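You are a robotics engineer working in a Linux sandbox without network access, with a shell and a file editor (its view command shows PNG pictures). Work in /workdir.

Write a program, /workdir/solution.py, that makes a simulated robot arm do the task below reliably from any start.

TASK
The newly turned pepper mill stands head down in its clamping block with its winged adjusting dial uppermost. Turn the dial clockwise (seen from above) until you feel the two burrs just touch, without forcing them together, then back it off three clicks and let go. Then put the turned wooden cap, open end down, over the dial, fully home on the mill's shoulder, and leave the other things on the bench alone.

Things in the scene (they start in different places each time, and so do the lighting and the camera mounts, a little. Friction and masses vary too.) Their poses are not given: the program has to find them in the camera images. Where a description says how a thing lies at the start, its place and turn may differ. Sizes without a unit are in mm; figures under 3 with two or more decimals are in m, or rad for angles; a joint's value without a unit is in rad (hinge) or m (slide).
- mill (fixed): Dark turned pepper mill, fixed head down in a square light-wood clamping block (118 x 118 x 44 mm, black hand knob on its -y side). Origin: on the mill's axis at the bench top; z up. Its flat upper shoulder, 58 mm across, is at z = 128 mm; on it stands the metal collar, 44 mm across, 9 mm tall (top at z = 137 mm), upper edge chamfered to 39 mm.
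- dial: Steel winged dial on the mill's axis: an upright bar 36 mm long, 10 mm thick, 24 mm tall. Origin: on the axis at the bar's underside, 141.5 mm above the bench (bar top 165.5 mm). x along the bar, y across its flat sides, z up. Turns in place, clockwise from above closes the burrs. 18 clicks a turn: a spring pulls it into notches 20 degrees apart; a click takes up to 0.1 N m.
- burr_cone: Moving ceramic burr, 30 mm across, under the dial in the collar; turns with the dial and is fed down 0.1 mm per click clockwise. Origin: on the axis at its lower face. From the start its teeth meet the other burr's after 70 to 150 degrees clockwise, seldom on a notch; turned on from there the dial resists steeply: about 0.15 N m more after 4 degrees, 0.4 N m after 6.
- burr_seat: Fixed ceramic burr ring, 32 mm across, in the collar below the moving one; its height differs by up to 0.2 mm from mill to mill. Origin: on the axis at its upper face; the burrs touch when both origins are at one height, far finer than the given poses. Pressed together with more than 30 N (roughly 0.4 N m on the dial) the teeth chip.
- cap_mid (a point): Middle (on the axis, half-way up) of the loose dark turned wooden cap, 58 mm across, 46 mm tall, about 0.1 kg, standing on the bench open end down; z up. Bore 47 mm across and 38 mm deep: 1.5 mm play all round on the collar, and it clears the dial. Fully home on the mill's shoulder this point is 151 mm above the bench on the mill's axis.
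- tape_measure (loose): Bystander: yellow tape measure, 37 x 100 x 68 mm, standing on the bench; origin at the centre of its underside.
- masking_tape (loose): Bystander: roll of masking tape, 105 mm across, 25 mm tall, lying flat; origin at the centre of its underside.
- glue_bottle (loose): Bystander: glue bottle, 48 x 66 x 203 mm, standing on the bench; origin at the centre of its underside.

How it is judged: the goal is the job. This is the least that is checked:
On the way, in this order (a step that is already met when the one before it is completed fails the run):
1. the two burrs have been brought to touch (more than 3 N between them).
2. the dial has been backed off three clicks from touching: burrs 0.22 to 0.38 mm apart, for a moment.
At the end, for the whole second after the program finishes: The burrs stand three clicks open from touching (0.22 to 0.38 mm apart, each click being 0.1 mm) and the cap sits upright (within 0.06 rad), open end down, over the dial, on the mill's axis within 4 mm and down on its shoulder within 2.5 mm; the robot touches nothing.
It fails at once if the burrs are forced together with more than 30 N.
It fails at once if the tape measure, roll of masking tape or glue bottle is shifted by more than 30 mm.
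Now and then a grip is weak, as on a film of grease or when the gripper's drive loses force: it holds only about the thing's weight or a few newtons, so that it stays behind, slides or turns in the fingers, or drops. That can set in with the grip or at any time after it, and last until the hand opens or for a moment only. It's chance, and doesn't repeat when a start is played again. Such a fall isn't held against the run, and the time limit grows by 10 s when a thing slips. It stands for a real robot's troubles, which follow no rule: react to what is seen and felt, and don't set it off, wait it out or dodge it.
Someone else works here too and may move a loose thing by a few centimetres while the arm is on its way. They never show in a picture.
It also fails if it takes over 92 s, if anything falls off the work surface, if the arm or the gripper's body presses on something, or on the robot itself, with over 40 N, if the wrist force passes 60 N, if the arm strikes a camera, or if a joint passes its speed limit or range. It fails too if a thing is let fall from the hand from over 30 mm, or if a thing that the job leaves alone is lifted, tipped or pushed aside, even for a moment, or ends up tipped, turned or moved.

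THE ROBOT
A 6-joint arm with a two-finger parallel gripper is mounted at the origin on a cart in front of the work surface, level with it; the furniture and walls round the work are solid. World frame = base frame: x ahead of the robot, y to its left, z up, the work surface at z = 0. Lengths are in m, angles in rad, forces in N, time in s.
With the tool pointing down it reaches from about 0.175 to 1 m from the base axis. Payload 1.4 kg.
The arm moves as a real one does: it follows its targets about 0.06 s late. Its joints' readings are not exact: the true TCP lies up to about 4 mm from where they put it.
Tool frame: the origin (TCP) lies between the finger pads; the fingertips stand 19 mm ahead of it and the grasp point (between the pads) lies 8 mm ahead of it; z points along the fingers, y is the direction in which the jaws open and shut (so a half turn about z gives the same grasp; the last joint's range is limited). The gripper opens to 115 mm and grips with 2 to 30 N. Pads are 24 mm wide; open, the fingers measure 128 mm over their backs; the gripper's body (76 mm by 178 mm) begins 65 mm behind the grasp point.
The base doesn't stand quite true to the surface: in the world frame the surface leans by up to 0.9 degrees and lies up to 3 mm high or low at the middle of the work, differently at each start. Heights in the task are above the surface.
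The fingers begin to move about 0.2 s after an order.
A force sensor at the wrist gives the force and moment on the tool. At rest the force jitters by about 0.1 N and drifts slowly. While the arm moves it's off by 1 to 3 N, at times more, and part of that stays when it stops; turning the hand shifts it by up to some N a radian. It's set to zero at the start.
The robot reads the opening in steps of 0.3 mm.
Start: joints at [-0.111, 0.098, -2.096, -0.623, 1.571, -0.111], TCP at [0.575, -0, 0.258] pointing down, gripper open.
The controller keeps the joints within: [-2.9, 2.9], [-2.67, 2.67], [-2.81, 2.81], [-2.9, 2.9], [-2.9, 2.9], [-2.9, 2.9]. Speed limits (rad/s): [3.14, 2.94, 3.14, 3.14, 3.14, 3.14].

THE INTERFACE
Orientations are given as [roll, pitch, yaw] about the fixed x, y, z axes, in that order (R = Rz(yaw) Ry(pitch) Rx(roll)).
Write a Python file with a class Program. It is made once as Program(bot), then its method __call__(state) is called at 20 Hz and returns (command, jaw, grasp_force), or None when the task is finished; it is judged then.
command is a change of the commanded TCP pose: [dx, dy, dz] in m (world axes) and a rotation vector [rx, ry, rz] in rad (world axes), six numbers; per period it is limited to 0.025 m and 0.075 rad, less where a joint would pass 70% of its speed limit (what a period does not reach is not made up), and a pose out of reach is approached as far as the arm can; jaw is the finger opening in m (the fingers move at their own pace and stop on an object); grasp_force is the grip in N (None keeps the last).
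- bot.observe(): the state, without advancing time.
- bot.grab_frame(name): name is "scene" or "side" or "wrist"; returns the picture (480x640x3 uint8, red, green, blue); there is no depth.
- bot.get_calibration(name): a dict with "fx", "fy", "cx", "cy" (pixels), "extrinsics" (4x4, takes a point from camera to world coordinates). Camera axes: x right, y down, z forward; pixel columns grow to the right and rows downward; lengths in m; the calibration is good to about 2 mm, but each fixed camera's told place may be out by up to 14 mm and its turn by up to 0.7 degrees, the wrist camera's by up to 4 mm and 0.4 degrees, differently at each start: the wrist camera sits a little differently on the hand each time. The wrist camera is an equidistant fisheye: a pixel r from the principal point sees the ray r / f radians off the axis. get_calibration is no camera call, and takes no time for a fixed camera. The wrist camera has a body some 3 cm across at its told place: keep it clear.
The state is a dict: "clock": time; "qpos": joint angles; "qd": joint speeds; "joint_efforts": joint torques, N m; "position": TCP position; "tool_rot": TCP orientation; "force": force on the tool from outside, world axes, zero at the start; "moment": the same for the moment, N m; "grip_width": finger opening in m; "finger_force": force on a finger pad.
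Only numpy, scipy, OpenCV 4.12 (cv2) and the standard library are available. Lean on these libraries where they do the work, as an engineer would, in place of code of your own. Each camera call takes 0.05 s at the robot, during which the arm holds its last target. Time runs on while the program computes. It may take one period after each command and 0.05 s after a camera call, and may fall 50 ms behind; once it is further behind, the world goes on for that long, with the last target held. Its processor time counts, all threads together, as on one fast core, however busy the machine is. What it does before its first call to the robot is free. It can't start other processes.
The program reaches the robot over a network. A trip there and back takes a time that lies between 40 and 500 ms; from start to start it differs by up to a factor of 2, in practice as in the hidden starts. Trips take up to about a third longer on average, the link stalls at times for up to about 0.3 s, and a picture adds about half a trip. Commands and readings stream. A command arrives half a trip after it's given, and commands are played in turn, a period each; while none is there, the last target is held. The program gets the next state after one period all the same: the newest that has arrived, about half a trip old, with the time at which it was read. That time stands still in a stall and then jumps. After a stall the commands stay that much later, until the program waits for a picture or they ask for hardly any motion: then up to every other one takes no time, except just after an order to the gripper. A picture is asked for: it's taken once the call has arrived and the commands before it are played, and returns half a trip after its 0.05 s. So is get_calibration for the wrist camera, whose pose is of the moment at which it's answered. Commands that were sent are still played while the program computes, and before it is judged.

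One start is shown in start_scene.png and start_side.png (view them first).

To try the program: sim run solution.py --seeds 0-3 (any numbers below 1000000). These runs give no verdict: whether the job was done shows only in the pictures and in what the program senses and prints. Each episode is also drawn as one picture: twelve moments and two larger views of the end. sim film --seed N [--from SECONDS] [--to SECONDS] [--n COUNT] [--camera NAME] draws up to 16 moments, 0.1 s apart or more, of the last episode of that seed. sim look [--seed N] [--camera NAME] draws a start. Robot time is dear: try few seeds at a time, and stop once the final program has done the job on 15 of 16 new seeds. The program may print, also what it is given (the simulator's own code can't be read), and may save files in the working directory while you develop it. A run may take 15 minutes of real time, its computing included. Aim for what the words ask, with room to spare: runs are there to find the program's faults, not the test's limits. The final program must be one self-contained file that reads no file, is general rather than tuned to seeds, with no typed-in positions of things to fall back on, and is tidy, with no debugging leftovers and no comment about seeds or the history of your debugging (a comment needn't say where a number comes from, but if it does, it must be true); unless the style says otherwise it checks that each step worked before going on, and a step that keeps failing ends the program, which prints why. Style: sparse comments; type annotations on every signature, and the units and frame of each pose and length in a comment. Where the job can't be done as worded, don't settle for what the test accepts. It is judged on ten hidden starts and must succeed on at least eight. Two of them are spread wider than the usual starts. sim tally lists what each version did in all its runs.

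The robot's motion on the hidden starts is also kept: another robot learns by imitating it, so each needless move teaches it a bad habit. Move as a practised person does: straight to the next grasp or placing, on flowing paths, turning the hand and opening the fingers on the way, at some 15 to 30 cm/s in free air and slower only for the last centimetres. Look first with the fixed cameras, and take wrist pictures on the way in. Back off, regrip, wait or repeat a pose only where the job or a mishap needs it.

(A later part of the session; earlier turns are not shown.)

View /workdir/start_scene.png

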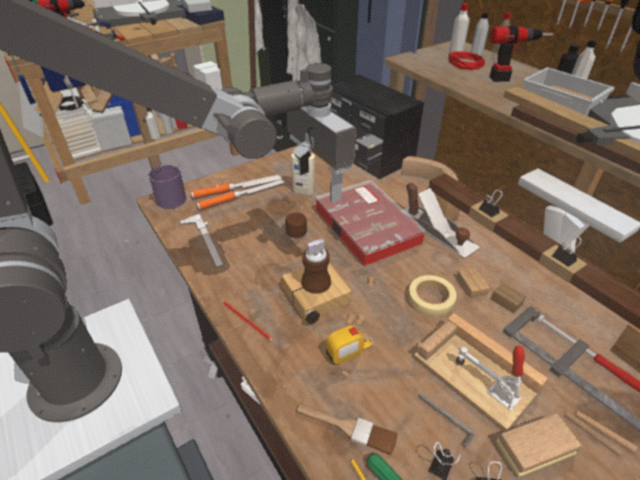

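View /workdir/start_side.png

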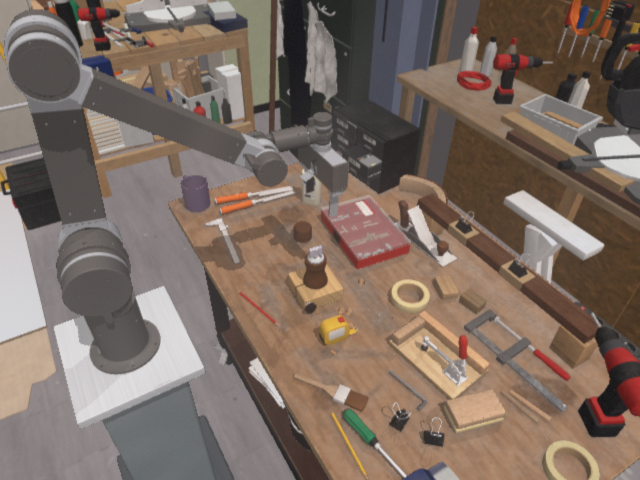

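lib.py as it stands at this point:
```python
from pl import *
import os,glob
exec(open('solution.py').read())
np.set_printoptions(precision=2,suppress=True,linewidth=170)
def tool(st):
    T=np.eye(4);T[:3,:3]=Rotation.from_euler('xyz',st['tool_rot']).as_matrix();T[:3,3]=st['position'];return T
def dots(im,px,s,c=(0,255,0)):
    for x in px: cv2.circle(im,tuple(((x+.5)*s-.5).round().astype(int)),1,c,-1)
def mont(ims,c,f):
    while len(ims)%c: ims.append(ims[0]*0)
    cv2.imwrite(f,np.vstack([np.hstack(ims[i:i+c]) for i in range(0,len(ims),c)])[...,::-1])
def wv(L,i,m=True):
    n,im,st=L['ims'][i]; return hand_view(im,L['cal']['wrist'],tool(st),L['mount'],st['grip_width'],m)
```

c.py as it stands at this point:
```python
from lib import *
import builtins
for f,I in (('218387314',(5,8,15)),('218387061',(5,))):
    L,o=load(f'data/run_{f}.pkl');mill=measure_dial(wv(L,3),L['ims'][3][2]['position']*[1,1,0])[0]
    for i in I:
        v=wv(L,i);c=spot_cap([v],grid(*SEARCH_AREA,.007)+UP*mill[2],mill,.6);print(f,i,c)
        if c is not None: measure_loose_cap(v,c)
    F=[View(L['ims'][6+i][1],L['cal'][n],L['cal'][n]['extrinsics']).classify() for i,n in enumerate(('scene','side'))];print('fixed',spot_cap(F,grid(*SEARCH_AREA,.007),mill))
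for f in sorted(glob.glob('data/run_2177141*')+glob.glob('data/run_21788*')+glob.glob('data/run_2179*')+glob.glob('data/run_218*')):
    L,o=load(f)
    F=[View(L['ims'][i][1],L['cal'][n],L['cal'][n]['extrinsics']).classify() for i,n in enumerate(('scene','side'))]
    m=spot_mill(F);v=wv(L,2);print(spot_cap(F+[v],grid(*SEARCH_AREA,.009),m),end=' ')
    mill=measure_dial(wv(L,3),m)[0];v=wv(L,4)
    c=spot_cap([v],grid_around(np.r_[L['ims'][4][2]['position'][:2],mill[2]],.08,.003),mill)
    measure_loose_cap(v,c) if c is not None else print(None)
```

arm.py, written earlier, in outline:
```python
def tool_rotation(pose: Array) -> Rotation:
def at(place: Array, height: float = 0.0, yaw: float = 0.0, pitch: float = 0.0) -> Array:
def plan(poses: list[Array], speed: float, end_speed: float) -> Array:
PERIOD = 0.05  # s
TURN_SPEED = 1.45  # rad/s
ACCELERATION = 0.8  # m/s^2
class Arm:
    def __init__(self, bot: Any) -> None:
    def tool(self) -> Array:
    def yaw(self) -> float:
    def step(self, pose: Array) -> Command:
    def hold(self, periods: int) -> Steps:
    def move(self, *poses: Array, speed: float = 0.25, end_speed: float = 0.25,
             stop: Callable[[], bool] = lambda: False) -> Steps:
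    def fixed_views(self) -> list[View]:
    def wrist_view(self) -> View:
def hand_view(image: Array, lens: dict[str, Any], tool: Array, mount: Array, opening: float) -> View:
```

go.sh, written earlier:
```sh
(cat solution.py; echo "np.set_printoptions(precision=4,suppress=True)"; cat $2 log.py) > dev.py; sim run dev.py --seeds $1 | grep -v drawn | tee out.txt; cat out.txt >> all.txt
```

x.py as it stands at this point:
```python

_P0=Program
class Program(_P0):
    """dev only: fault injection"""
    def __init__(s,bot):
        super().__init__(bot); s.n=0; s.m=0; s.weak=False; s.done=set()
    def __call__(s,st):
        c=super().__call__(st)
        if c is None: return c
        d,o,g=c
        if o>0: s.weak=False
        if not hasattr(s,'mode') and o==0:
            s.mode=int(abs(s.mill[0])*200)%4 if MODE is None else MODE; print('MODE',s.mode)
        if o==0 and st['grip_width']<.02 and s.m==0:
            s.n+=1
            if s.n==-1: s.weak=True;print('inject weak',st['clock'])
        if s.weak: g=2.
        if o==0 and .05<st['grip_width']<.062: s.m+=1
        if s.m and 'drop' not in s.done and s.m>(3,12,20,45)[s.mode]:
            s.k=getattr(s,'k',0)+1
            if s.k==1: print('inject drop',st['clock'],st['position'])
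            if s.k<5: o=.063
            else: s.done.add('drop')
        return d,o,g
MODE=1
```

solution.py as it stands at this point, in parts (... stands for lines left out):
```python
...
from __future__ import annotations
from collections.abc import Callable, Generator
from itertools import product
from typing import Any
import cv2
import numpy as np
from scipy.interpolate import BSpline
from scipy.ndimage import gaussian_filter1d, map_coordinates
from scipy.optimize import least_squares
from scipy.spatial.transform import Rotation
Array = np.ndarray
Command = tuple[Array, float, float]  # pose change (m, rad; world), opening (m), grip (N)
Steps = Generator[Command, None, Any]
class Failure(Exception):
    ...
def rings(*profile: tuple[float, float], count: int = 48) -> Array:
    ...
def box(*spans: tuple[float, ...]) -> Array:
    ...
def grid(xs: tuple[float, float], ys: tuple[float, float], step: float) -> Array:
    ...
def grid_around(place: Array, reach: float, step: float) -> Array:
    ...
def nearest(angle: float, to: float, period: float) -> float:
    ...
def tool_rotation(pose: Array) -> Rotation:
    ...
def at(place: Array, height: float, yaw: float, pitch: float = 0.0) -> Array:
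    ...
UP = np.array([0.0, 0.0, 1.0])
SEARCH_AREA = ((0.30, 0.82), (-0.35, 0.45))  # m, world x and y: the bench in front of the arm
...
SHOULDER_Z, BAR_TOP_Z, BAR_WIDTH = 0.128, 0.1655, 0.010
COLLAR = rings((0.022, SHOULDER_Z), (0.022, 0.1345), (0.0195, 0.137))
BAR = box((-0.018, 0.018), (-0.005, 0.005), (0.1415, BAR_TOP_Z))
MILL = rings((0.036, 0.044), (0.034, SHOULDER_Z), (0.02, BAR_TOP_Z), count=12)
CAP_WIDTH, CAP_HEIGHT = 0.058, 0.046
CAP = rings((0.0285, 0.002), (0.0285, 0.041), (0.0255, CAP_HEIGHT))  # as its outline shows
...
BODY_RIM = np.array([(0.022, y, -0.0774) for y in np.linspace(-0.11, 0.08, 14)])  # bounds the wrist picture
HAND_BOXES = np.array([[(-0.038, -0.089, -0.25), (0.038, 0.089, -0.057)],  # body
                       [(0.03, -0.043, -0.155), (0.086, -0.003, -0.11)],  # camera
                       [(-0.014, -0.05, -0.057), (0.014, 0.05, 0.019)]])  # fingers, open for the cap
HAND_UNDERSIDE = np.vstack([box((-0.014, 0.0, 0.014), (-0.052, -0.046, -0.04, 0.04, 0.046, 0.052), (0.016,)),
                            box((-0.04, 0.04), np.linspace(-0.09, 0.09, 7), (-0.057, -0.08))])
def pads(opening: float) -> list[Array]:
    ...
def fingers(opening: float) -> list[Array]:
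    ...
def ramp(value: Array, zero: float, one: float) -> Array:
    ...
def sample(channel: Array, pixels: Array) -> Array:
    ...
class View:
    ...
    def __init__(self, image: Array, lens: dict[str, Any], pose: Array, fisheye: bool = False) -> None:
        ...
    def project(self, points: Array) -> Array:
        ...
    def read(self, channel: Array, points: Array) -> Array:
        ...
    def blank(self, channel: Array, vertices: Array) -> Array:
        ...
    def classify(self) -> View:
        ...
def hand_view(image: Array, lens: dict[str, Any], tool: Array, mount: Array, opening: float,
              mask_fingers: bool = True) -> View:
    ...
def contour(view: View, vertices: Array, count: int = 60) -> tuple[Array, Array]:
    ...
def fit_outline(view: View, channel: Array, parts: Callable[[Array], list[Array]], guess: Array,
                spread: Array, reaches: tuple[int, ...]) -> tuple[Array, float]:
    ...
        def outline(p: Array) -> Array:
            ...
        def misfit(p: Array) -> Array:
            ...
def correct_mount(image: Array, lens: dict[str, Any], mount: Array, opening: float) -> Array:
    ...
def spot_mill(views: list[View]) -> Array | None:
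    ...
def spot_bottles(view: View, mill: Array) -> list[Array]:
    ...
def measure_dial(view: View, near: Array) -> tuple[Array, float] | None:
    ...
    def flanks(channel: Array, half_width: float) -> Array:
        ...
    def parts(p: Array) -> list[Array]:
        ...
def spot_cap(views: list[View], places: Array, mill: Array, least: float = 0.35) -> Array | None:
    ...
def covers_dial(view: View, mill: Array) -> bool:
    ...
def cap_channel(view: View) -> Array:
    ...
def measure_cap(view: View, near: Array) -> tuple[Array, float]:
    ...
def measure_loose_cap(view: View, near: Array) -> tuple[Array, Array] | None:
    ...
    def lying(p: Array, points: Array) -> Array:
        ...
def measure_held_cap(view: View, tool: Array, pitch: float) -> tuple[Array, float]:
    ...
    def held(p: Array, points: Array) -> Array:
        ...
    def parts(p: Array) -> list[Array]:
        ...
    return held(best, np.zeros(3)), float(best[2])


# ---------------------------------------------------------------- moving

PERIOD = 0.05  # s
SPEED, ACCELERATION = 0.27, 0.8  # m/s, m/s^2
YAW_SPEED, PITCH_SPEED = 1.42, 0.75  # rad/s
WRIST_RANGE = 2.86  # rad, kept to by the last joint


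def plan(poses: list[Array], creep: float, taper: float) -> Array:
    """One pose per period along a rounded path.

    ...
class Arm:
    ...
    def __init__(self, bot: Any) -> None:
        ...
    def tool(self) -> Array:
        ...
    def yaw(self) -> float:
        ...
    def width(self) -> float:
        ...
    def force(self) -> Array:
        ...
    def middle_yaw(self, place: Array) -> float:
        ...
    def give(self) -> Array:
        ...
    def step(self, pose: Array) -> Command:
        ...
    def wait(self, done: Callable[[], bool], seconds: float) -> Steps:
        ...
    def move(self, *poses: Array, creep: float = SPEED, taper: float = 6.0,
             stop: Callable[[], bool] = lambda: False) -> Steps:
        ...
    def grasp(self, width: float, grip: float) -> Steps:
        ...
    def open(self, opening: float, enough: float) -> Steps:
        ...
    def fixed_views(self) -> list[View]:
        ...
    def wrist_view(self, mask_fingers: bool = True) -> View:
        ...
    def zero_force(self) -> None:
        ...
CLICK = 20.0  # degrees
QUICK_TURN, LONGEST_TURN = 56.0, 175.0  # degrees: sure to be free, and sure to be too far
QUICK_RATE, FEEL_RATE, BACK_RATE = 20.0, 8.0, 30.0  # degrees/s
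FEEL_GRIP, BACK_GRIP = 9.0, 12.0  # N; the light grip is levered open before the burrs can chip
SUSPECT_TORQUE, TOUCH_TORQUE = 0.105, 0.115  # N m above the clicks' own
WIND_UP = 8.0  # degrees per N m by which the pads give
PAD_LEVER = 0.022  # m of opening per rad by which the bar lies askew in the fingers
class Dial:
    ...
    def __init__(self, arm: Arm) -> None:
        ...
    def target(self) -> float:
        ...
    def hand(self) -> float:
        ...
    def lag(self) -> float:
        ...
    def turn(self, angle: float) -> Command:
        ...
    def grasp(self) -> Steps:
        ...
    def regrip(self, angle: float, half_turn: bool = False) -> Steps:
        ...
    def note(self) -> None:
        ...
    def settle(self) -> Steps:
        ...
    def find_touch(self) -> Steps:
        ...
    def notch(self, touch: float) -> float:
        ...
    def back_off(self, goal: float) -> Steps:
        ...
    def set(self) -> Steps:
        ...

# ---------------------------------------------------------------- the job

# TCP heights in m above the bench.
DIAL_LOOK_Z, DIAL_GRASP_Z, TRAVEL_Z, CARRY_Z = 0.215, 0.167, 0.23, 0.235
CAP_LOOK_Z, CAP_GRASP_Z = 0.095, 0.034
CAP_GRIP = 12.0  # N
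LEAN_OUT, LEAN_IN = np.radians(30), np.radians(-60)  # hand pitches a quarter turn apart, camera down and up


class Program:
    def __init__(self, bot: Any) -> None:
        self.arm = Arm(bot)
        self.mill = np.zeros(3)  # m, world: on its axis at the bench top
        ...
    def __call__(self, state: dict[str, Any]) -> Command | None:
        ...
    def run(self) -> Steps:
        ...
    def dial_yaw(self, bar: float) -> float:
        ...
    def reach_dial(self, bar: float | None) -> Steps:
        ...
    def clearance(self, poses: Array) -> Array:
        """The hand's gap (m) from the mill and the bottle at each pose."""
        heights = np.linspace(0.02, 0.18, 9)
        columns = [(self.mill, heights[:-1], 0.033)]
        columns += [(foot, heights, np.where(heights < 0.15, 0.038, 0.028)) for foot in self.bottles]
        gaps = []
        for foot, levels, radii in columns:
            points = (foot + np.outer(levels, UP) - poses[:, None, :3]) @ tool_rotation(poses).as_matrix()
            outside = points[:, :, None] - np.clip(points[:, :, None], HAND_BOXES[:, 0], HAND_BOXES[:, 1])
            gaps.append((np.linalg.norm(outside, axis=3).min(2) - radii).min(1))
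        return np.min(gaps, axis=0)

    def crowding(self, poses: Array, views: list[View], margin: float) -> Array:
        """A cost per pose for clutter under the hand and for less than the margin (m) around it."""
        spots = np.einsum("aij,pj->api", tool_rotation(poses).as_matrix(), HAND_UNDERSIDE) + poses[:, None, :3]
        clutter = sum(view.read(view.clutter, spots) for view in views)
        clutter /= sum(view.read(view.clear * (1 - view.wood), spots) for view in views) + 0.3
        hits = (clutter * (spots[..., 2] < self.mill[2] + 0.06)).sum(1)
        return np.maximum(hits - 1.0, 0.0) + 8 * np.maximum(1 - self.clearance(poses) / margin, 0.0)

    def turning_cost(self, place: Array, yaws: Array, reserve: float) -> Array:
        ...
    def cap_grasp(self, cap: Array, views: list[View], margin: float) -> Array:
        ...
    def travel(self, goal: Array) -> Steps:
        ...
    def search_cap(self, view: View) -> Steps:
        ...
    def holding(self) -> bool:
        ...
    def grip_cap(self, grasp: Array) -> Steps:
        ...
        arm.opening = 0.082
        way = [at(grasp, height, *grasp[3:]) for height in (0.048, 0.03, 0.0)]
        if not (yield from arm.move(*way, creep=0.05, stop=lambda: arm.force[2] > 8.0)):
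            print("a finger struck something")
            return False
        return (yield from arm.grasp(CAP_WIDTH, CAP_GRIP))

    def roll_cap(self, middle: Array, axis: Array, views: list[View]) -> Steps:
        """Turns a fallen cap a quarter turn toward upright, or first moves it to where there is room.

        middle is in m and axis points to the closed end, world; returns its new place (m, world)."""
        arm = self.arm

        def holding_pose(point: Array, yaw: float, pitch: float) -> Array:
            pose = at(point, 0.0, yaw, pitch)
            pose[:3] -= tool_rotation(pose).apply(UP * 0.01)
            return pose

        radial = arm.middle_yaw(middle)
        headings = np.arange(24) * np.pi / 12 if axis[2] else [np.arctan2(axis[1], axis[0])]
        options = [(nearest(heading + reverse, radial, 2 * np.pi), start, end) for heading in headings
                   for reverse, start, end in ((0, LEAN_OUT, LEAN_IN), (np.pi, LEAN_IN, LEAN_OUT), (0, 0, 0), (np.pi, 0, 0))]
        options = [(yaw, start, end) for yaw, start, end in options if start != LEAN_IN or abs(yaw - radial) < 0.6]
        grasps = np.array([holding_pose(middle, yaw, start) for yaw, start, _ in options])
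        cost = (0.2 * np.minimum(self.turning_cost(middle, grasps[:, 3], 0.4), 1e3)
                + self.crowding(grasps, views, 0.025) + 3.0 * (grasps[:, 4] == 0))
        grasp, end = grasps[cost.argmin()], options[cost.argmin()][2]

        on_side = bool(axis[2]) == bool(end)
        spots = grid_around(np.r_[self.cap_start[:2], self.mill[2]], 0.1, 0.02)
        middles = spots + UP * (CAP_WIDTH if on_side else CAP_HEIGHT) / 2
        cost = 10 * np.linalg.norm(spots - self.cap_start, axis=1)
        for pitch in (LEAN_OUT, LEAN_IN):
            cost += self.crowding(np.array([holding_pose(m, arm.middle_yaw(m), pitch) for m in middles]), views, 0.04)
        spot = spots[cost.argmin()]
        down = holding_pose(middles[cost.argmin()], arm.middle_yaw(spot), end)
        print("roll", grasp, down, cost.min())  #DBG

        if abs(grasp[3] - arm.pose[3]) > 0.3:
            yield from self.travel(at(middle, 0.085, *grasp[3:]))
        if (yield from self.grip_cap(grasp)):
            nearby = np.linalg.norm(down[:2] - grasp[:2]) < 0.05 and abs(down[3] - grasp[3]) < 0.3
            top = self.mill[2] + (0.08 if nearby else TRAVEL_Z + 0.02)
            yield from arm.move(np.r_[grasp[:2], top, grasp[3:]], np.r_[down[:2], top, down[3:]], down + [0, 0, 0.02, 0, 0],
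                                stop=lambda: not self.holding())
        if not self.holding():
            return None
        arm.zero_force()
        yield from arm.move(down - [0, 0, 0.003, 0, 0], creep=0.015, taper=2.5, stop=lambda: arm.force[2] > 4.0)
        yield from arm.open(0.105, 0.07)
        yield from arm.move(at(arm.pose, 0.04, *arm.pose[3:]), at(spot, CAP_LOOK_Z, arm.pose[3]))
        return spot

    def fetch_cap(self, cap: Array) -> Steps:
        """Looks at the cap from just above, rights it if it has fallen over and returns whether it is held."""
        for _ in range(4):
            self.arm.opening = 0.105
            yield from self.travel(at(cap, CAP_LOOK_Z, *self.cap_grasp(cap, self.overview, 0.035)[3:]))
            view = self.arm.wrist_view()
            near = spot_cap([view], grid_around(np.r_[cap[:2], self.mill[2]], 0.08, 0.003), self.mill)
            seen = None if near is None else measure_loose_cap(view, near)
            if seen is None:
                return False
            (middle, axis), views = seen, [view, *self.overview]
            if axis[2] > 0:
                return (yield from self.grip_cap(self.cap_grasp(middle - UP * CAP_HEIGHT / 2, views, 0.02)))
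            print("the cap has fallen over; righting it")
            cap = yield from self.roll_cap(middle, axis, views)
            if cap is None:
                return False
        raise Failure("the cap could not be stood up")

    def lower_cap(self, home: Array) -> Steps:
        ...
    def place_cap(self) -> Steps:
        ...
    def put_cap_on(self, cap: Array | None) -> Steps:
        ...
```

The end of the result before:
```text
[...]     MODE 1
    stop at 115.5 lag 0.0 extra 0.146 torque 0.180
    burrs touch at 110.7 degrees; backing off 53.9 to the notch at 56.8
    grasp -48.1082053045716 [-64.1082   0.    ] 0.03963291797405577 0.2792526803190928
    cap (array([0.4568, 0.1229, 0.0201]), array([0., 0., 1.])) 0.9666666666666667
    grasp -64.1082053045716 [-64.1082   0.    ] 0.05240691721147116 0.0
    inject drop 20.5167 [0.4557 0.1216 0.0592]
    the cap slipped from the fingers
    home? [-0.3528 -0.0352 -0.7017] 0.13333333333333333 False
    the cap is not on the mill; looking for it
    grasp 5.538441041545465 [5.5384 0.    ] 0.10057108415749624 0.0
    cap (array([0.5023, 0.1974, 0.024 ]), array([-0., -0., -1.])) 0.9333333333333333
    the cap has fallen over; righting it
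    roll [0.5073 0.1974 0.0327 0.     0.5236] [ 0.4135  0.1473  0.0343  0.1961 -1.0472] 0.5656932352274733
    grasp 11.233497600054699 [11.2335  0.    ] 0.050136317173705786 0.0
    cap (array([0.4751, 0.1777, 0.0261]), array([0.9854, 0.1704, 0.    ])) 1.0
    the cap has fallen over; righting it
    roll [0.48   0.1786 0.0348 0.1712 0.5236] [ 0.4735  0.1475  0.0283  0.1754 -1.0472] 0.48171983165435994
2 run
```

```bash
cd /workdir; cat > c.py <<'E'
from lib import *
Q=[];P=[];Z=[]
for f in ('218387314','218585990','218151584'):
    L,o=load(f'data/run_{f}.pkl');Q.append(o['qpos']);P.append(o['position']);Z.append(Rotation.from_euler('xyz',o['tool_rot']).as_matrix()[:,:,2])
Q,P,Z=map(np.vstack,(Q,P,Z));c,s=np.cos(Q[:,0]),np.sin(Q[:,0])
rot=lambda V:np.c_[c*V[:,0]+s*V[:,1],-s*V[:,0]+c*V[:,1],V[:,2]]
P,Z=rot(P),rot(Z);tilt=np.arctan2(Z[:,0],-Z[:,2])
w=np.linalg.lstsq(np.c_[Q[:,1:4],np.ones(len(Q))],tilt,rcond=None)[0];print(w)
w=np.round(w[:3]);a=np.cumsum(Q[:,1:4]*w,1)
e=np.exp(1j*a);zz=Z[:,0]+1j*Z[:,2];p=P[:,0]+1j*P[:,2]
A=np.c_[np.ones(len(Q)),e];x=np.linalg.lstsq(A,p,rcond=None)[0];np.set_printoptions(precision=4);print(x,np.abs(x),np.abs(A@x-p).max(),'last link when down',x[3]*e[0,2],'y',np.polyfit(Z[:,1],P[:,1],1))
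E
python c.py; sim film --seed 37 --from 27 --to 41 --n 16 --camera side
```

```text
[-1.    1.   -1.    1.57]
[-0.0926+0.2755j  0.0054+0.4355j  0.0039+0.4405j  0.1914+0.2608j] [0.2906 0.4355 0.4405 0.3235] 0.007582112646318952 last link when down (0.2604550281274508-0.19185890133172612j) y [0.1929 0.0639]
picture: /workdir/pics/part_1_37.png
```

View /workdir/pics/part_1_37.png

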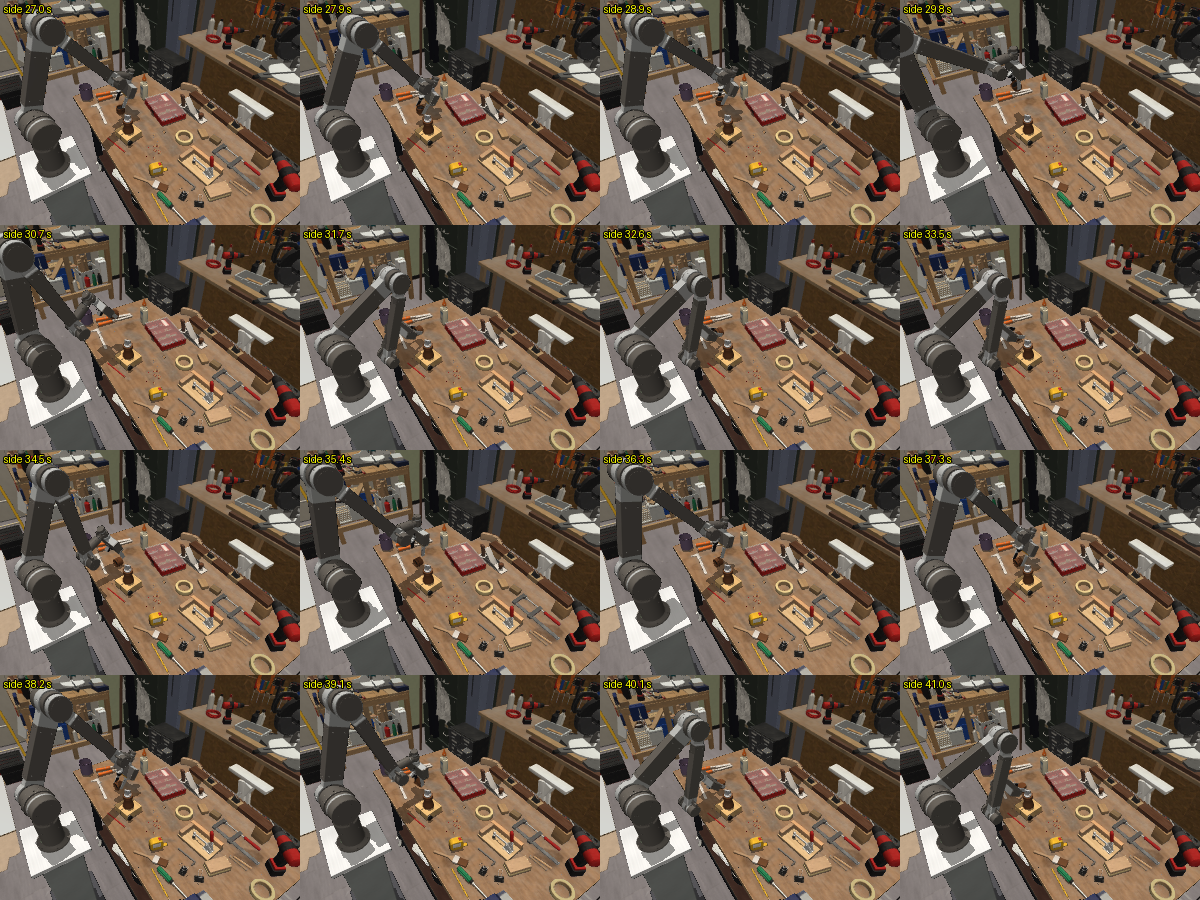

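```bash
cd /workdir; python - <<'E'
s=open('solution.py').read()
def rep(a,b):
    global s
    assert s.count(a)==1,a
    s=s.replace(a,b)
def between(a,b,new):
    global s
    i=s.index(a);j=s.index(b,i) if b else len(s)
    s=s[:i]+new+s[j:]
rep("LEAN_OUT, LEAN_IN = np.radians(30), np.radians(-60)  # hand pitches a quarter turn apart, camera down and up","LEAN = np.radians(35)  # the most hand pitch that keeps the wrist well off the bench")
rep("1.42, 0.75","1.42, 0.55")
rep('''

def pads(''','''WRIST_HEIGHT, WRIST_LENGTH, WRIST_RADIUS = 0.193, 0.17, 0.05  # the link from the hand back to the forearm


def pads(''')
between("        gaps = []\n        for foot, levels","    def crowding",'''        turns = tool_rotation(poses).as_matrix()
        back = np.cross(np.cross(UP, poses[:, :3]), turns[:, :, 2])
        back *= WRIST_LENGTH / np.linalg.norm(back, axis=1, keepdims=True)
        wrist = (poses[:, :3] - WRIST_HEIGHT * turns[:, :, 2])[:, None] + np.linspace(0, 1, 4)[:, None] * back[:, None]
        gaps = []
        for foot, levels, radii in columns:
            axis = foot + np.outer(levels, UP)
            points = ((axis - poses[:, None, :3]) @ turns)[:, :, None]
            outside = points - np.clip(points, HAND_BOXES[:, 0], HAND_BOXES[:, 1])
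            gaps.append((np.linalg.norm(outside, axis=3).min(2) - radii).min(1))
            to_wrist = np.linalg.norm(axis[:, None] - wrist[:, None], axis=3).min(2) - radii - WRIST_RADIUS
            gaps.append(np.where(poses[:, 4] == 0, np.inf, to_wrist.min(1)))  # upright, it passes overhead
        return np.min(gaps, axis=0)

''')
between("    def roll_cap(","    def fetch_cap(",'''    def roll_cap(self, middle: Array, axis: Array, views: list[View]) -> Steps:
        """Tips a fallen cap onto its next face toward upright, or first moves it to where there is room.

        middle is in m and axis points to the closed end, world. Returns its new place (m, world),
        or None if it was lost."""
        arm = self.arm

        def holding_pose(point: Array, yaw: float, pitch: float) -> Array:
            pose = at(point, 0.0, yaw, pitch)
            pose[:3] -= tool_rotation(pose).apply(UP * 0.01)
            return pose

        headings = np.arange(24) * np.pi / 12 if axis[2] else [np.arctan2(axis[1], axis[0])]
        ways = ((0.0, LEAN), (np.pi, -LEAN), (0.0, 0.0), (np.pi, 0.0))
        grasps = np.array([holding_pose(middle, nearest(heading + reverse, arm.middle_yaw(middle), 2 * np.pi), pitch)
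                           for heading, (reverse, pitch) in product(headings, ways)])
        cost = 0.2 * self.turning_cost(middle, grasps[:, 3], 0.4) + self.crowding(grasps, views, 0.025)
        grasp = grasps[(cost + 3.0 * (grasps[:, 4] == 0)).argmin()]

        tilt = 2 * abs(grasp[4]) + (0.0 if axis[2] else np.pi / 2)  # of its axis from the vertical
        height = (CAP_HEIGHT * abs(np.cos(tilt)) + CAP_WIDTH * abs(np.sin(tilt))) / 2
        spots = grid_around(np.r_[self.cap_start[:2], self.mill[2]], 0.1, 0.02)
        cost = 10 * np.linalg.norm(spots - self.cap_start, axis=1)
        for pitch in (LEAN, -LEAN):
            poses = np.array([holding_pose(s + UP * CAP_WIDTH / 2, arm.middle_yaw(s), pitch) for s in spots])
            cost += self.crowding(poses, views, 0.04)
        spot = spots[cost.argmin()]
        down = holding_pose(spot + UP * height, arm.middle_yaw(spot), -grasp[4])
        print("roll", grasp, down, cost.min())  #DBG

        if abs(grasp[3] - arm.pose[3]) > 0.3:
            yield from self.travel(at(middle, 0.085, *grasp[3:]))
        if (yield from self.grip_cap(grasp)):
            nearby = np.linalg.norm(down[:2] - grasp[:2]) < 0.05 and abs(down[3] - grasp[3]) < 0.3
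            top = self.mill[2] + (0.08 if nearby else TRAVEL_Z + 0.02)
            yield from arm.move(np.r_[grasp[:2], top, grasp[3:]], np.r_[down[:2], top, down[3:]],
                                at(down, 0.015, *down[3:]), stop=lambda: not self.holding())
        if not self.holding():
            return None
        arm.zero_force()
        yield from arm.move(at(down, -0.002, *down[3:]), creep=0.02, taper=2.5, stop=lambda: arm.force[2] > 4.0)
        yield from arm.open(0.105, 0.07)
        yield from arm.move(at(arm.pose, 0.04, *arm.pose[3:]), at(spot, CAP_LOOK_Z, arm.pose[3]))
        return spot

''')
open('solution.py','w').write(s)
E
python - <<'E'
from lib import *
p=np.array([[.5,.1,.03,0,0.]]);t=tool_rotation(p).as_matrix();print(np.cross(np.cross(UP,p[:,:3]),t[:,:,2]))
E
sed -i 's/(3,12,20,45)\[s.mode\]/(3,12,16,45)[s.mode]/; s/^MODE=1/MODE=2/' x.py; bash go.sh 37-39 x.py
```

```text
[[-0.5 -0.1  0. ]]
seed 37: ran (62.87 s, 0.57 s of it while the program computed)
  peaks (forces smoothed over 0.04 s; joint_speed as a share of its limit): {'wrist_N': 22.61, 'joint_speed': 0.42}
  printed:
    start [ 0.4406 -0.0353  0.    ] [0.462 0.109 0.   ] [array([0.724, 0.25 , 0.   ])]
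    first [ 0.4406 -0.0353  0.    ] None
    closer (array([ 0.446 , -0.0218,  0.0002]), 0.15366477190499547)
    MODE 2
    stop at 116.6 lag 0.0 extra 0.184 torque 0.225
    burrs touch at 111.0 degrees; backing off 54.0 to the notch at 57.0
    grasp -48.195657110003296 [-64.1957   0.    ] 0.039780323795512856 0.27925268031909267
    cap (array([0.4568, 0.1227, 0.0202]), array([0., 0., 1.])) 0.95
    grasp -64.1956571100033 [-64.1957   0.    ] 0.05228755784850646 0.0
    inject drop 20.9167 [0.4563 0.1153 0.1142]
    the cap slipped from the fingers
    home? [-0.7825  0.5991 -0.1923] 0.1 False
    the cap is not on the mill; looking for it
    grasp 5.538972883667397 [5.539 0.   ] 0.15040142106863258 0.0
    cap (array([0.4476, 0.26  , 0.0234]), array([-0., -0., -1.])) 1.0
    the cap has fallen over; righting it
    roll [ 0.4419  0.26    0.0316  0.     -0.6109] [0.4676 0.15   0.0435 0.1799 0.6109] 0.40000296388173046
    grasp 10.308047522703541 [10.308  0.   ] 0.04360722914875091 0.10358452796936035
    cap (array([0.4727, 0.1508, 0.0261]), array([0.9842, 0.1769, 0.    ])) 0.8666666666666667
    the cap has fallen over; righting it
    roll [0.4783 0.1518 0.0343 0.1778 0.6109] [ 0.4564  0.148   0.0399  0.18   -0.6109] 0.40000296388173046
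    grasp 10.314095723104218 [10.3141  0.    ] 0.04360425718380301 0.09103679656982422
    cap (array([0.455 , 0.1458, 0.0235]), array([-0., -0., -1.])) 0.9666666666666667
    the cap has fallen over; righting it
    roll [0.4607 0.1458 0.0317 0.     0.6109] [ 0.4564  0.148   0.0435  0.1798 -0.6109] 0.40000296388173046
    grasp 10.30225682215911 [10.3023  0.    ] 0.04361007671846906 0.11557817459106445
    cap (array([0.4543, 0.1399, 0.0268]), array([0.9732, 0.23  , 0.    ])) 1.0
    the cap has fallen over; righting it
    roll [0.4599 0.1413 0.035  0.2321 0.6109] [ 0.4564  0.148   0.0399  0.1798 -0.6109] 0.40000296388173046
    giving up: the cap could not be stood up
    /workdir/data/run_218701838.pkl
seed 38: ran (57.43 s, 1.12 s of it while the program computed)
  peaks (forces smoothed over 0.04 s; joint_speed as a share of its limit): {'wrist_N': 21.98, 'joint_speed': 0.27}; upsets: ['cap was moved 34 mm at 2.3 s']
  printed:
    start [ 0.4656  0.0293 -0.0034] [0.579 0.244 0.   ] [array([0.74 , 0.322, 0.   ])]
    first [ 0.4656  0.0293 -0.0034] 0.10149778217226807
    closer (array([ 0.4675,  0.0291, -0.001 ]), 0.11151621785431924)
    MODE 2
    stop at 117.3 lag 0.0 extra 0.156 torque 0.194
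    burrs touch at 112.2 degrees; backing off 53.9 to the notch at 58.2
    grasp -51.86059136968608 [-51.8606   0.    ] 0.04779922415872124 0.0
    cap (array([0.5774, 0.2177, 0.0196]), array([0., 0., 1.])) 0.8333333333333334
    grasp -51.86059136968608 [-51.8606   0.    ] 0.06529241366591731 0.0
    inject drop 21.3667 [0.5671 0.1999 0.1431]
    the cap slipped from the fingers
    home? [ 0.442  -0.2944 -0.5541] 0.38333333333333336 False
    the cap is not on the mill; looking for it
    grasp 17.013292511072986 [17.0133  0.    ] 0.03855209050219795 0.0
    cap (array([0.5058, 0.2039, 0.0289]), array([ 0.8992, -0.4376,  0.    ])) 0.2833333333333333
    home? [0. 0. 0.] 0.0 False
    the cap is not on the mill; looking for it
    grasp 17.01205247723058 [17.0121  0.    ] 0.03855198371553785 0.0
    cap (array([0.5   , 0.2085, 0.0247]), array([0., 0., 1.])) 0.9166666666666666
    grasp 17.01205247723058 [17.0121  0.    ] 0.05305854836550811 0.0
    held [-1.6529 11.1936 -1.3639] [ 0. 11.  0.] 0.7166666666666667 (0, 0, 0)
    held [-3.9023 -2.0101 -1.3104] [ 0. 11.  0.] 0.5833333333333334 (0.4, 0.012, 0.024)
    held [ -7.1543 -17.0478  -0.707 ] [ 0. 11.  0.] 0.717948717948718 (0, -0.012, 0)
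    home? [-0.0848  0.2235 -1.8018] 0.4166666666666667 False
    the cap is not on the mill; looking for it
    grasp 17.01089716868481 [17.0109  0.    ] 0.07596094305646264 0.0
    home? [0. 0. 0.] 0.0 False
    the cap is not on the mill; looking for it
    grasp 17.011963598301296 [17.012  0.   ] 0.07596155241444522 0.0
    home? [0. 0. 0.] 0.0 False
    the cap is not on the mill; looking for it
    giving up: the cap could not be put on
    /workdir/data/run_218701823.pkl
seed 39: ran (59.13 s, 0.48 s of it while the program computed)
  peaks (forces smoothed over 0.04 s; joint_speed as a share of its limit): {'wrist_N': 16.36, 'joint_speed': 0.37}
  printed:
    start [0.4568 0.0405 0.    ] [0.471 0.253 0.   ] [array([0.74, 0.25, 0.  ])]
    first [0.4568 0.0405 0.    ] None
    closer (array([0.4491, 0.0513, 0.0012]), -0.2883948234489336)
    MODE 2
    stop at 99.9 lag 0.0 extra 0.150 torque 0.156
    burrs touch at 95.2 degrees; backing off 54.2 to the notch at 41.0
    grasp -57.5238062170444 [-57.5238   0.    ] 0.0931693408609677 0.0
    cap (array([0.4589, 0.2615, 0.0261]), array([0., 0., 1.])) 0.9333333333333333
    grasp -57.5238062170444 [-57.5238   0.    ] 0.10488407363671101 0.0
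    inject drop 18.8333 [0.4591 0.2407 0.1464]
    the cap slipped from the fingers
    home? [ 0.8558 -0.2946  0.0259] 0.11666666666666667 False
    the cap is not on the mill; looking for it
    grasp 21.37945540163787 [21.3795  0.    ] 0.07268292093794228 0.0
    cap (array([0.4389, 0.248 , 0.0308]), array([-0., -0., -1.])) 0.9833333333333333
    the cap has fallen over; righting it
    roll [ 0.4334  0.2465  0.039   0.2618 -0.6109] [0.4763 0.2551 0.0445 0.3731 0.6109] 0.01222085177419928
    grasp 21.374946045244307 [21.3749  0.    ] 0.07364520170038237 0.0
    cap (array([0.4762, 0.2661, 0.0337]), array([0.8998, 0.4364, 0.    ])) 0.85
    the cap has fallen over; righting it
    roll [0.4813 0.2686 0.0419 0.4516 0.6109] [ 0.4657  0.2509  0.0409  0.3732 -0.6109] 0.01222085177419928
    grasp 21.383003268478806 [21.383  0.   ] 0.07364721062130287 0.0
    cap (array([0.471, 0.252, 0.031]), array([-0., -0., -1.])) 0.9333333333333333
    the cap has fallen over; righting it
    roll [0.4765 0.2535 0.0392 0.2618 0.6109] [ 0.4657  0.2509  0.0445  0.3731 -0.6109] 0.01222085177419928
    grasp 21.374654696220055 [21.3747  0.    ] 0.07364512912512629 0.0
    cap (array([0.4672, 0.2474, 0.0336]), array([0.9242, 0.382 , 0.    ])) 0.9666666666666667
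    the cap has fallen over; righting it
    roll [0.4725 0.2496 0.0418 0.392  0.6109] [ 0.4657  0.2509  0.0409  0.373  -0.6109] 0.01222085177419928
    giving up: the cap could not be stood up
    /workdir/data/run_218702585.pkl
3 run
```

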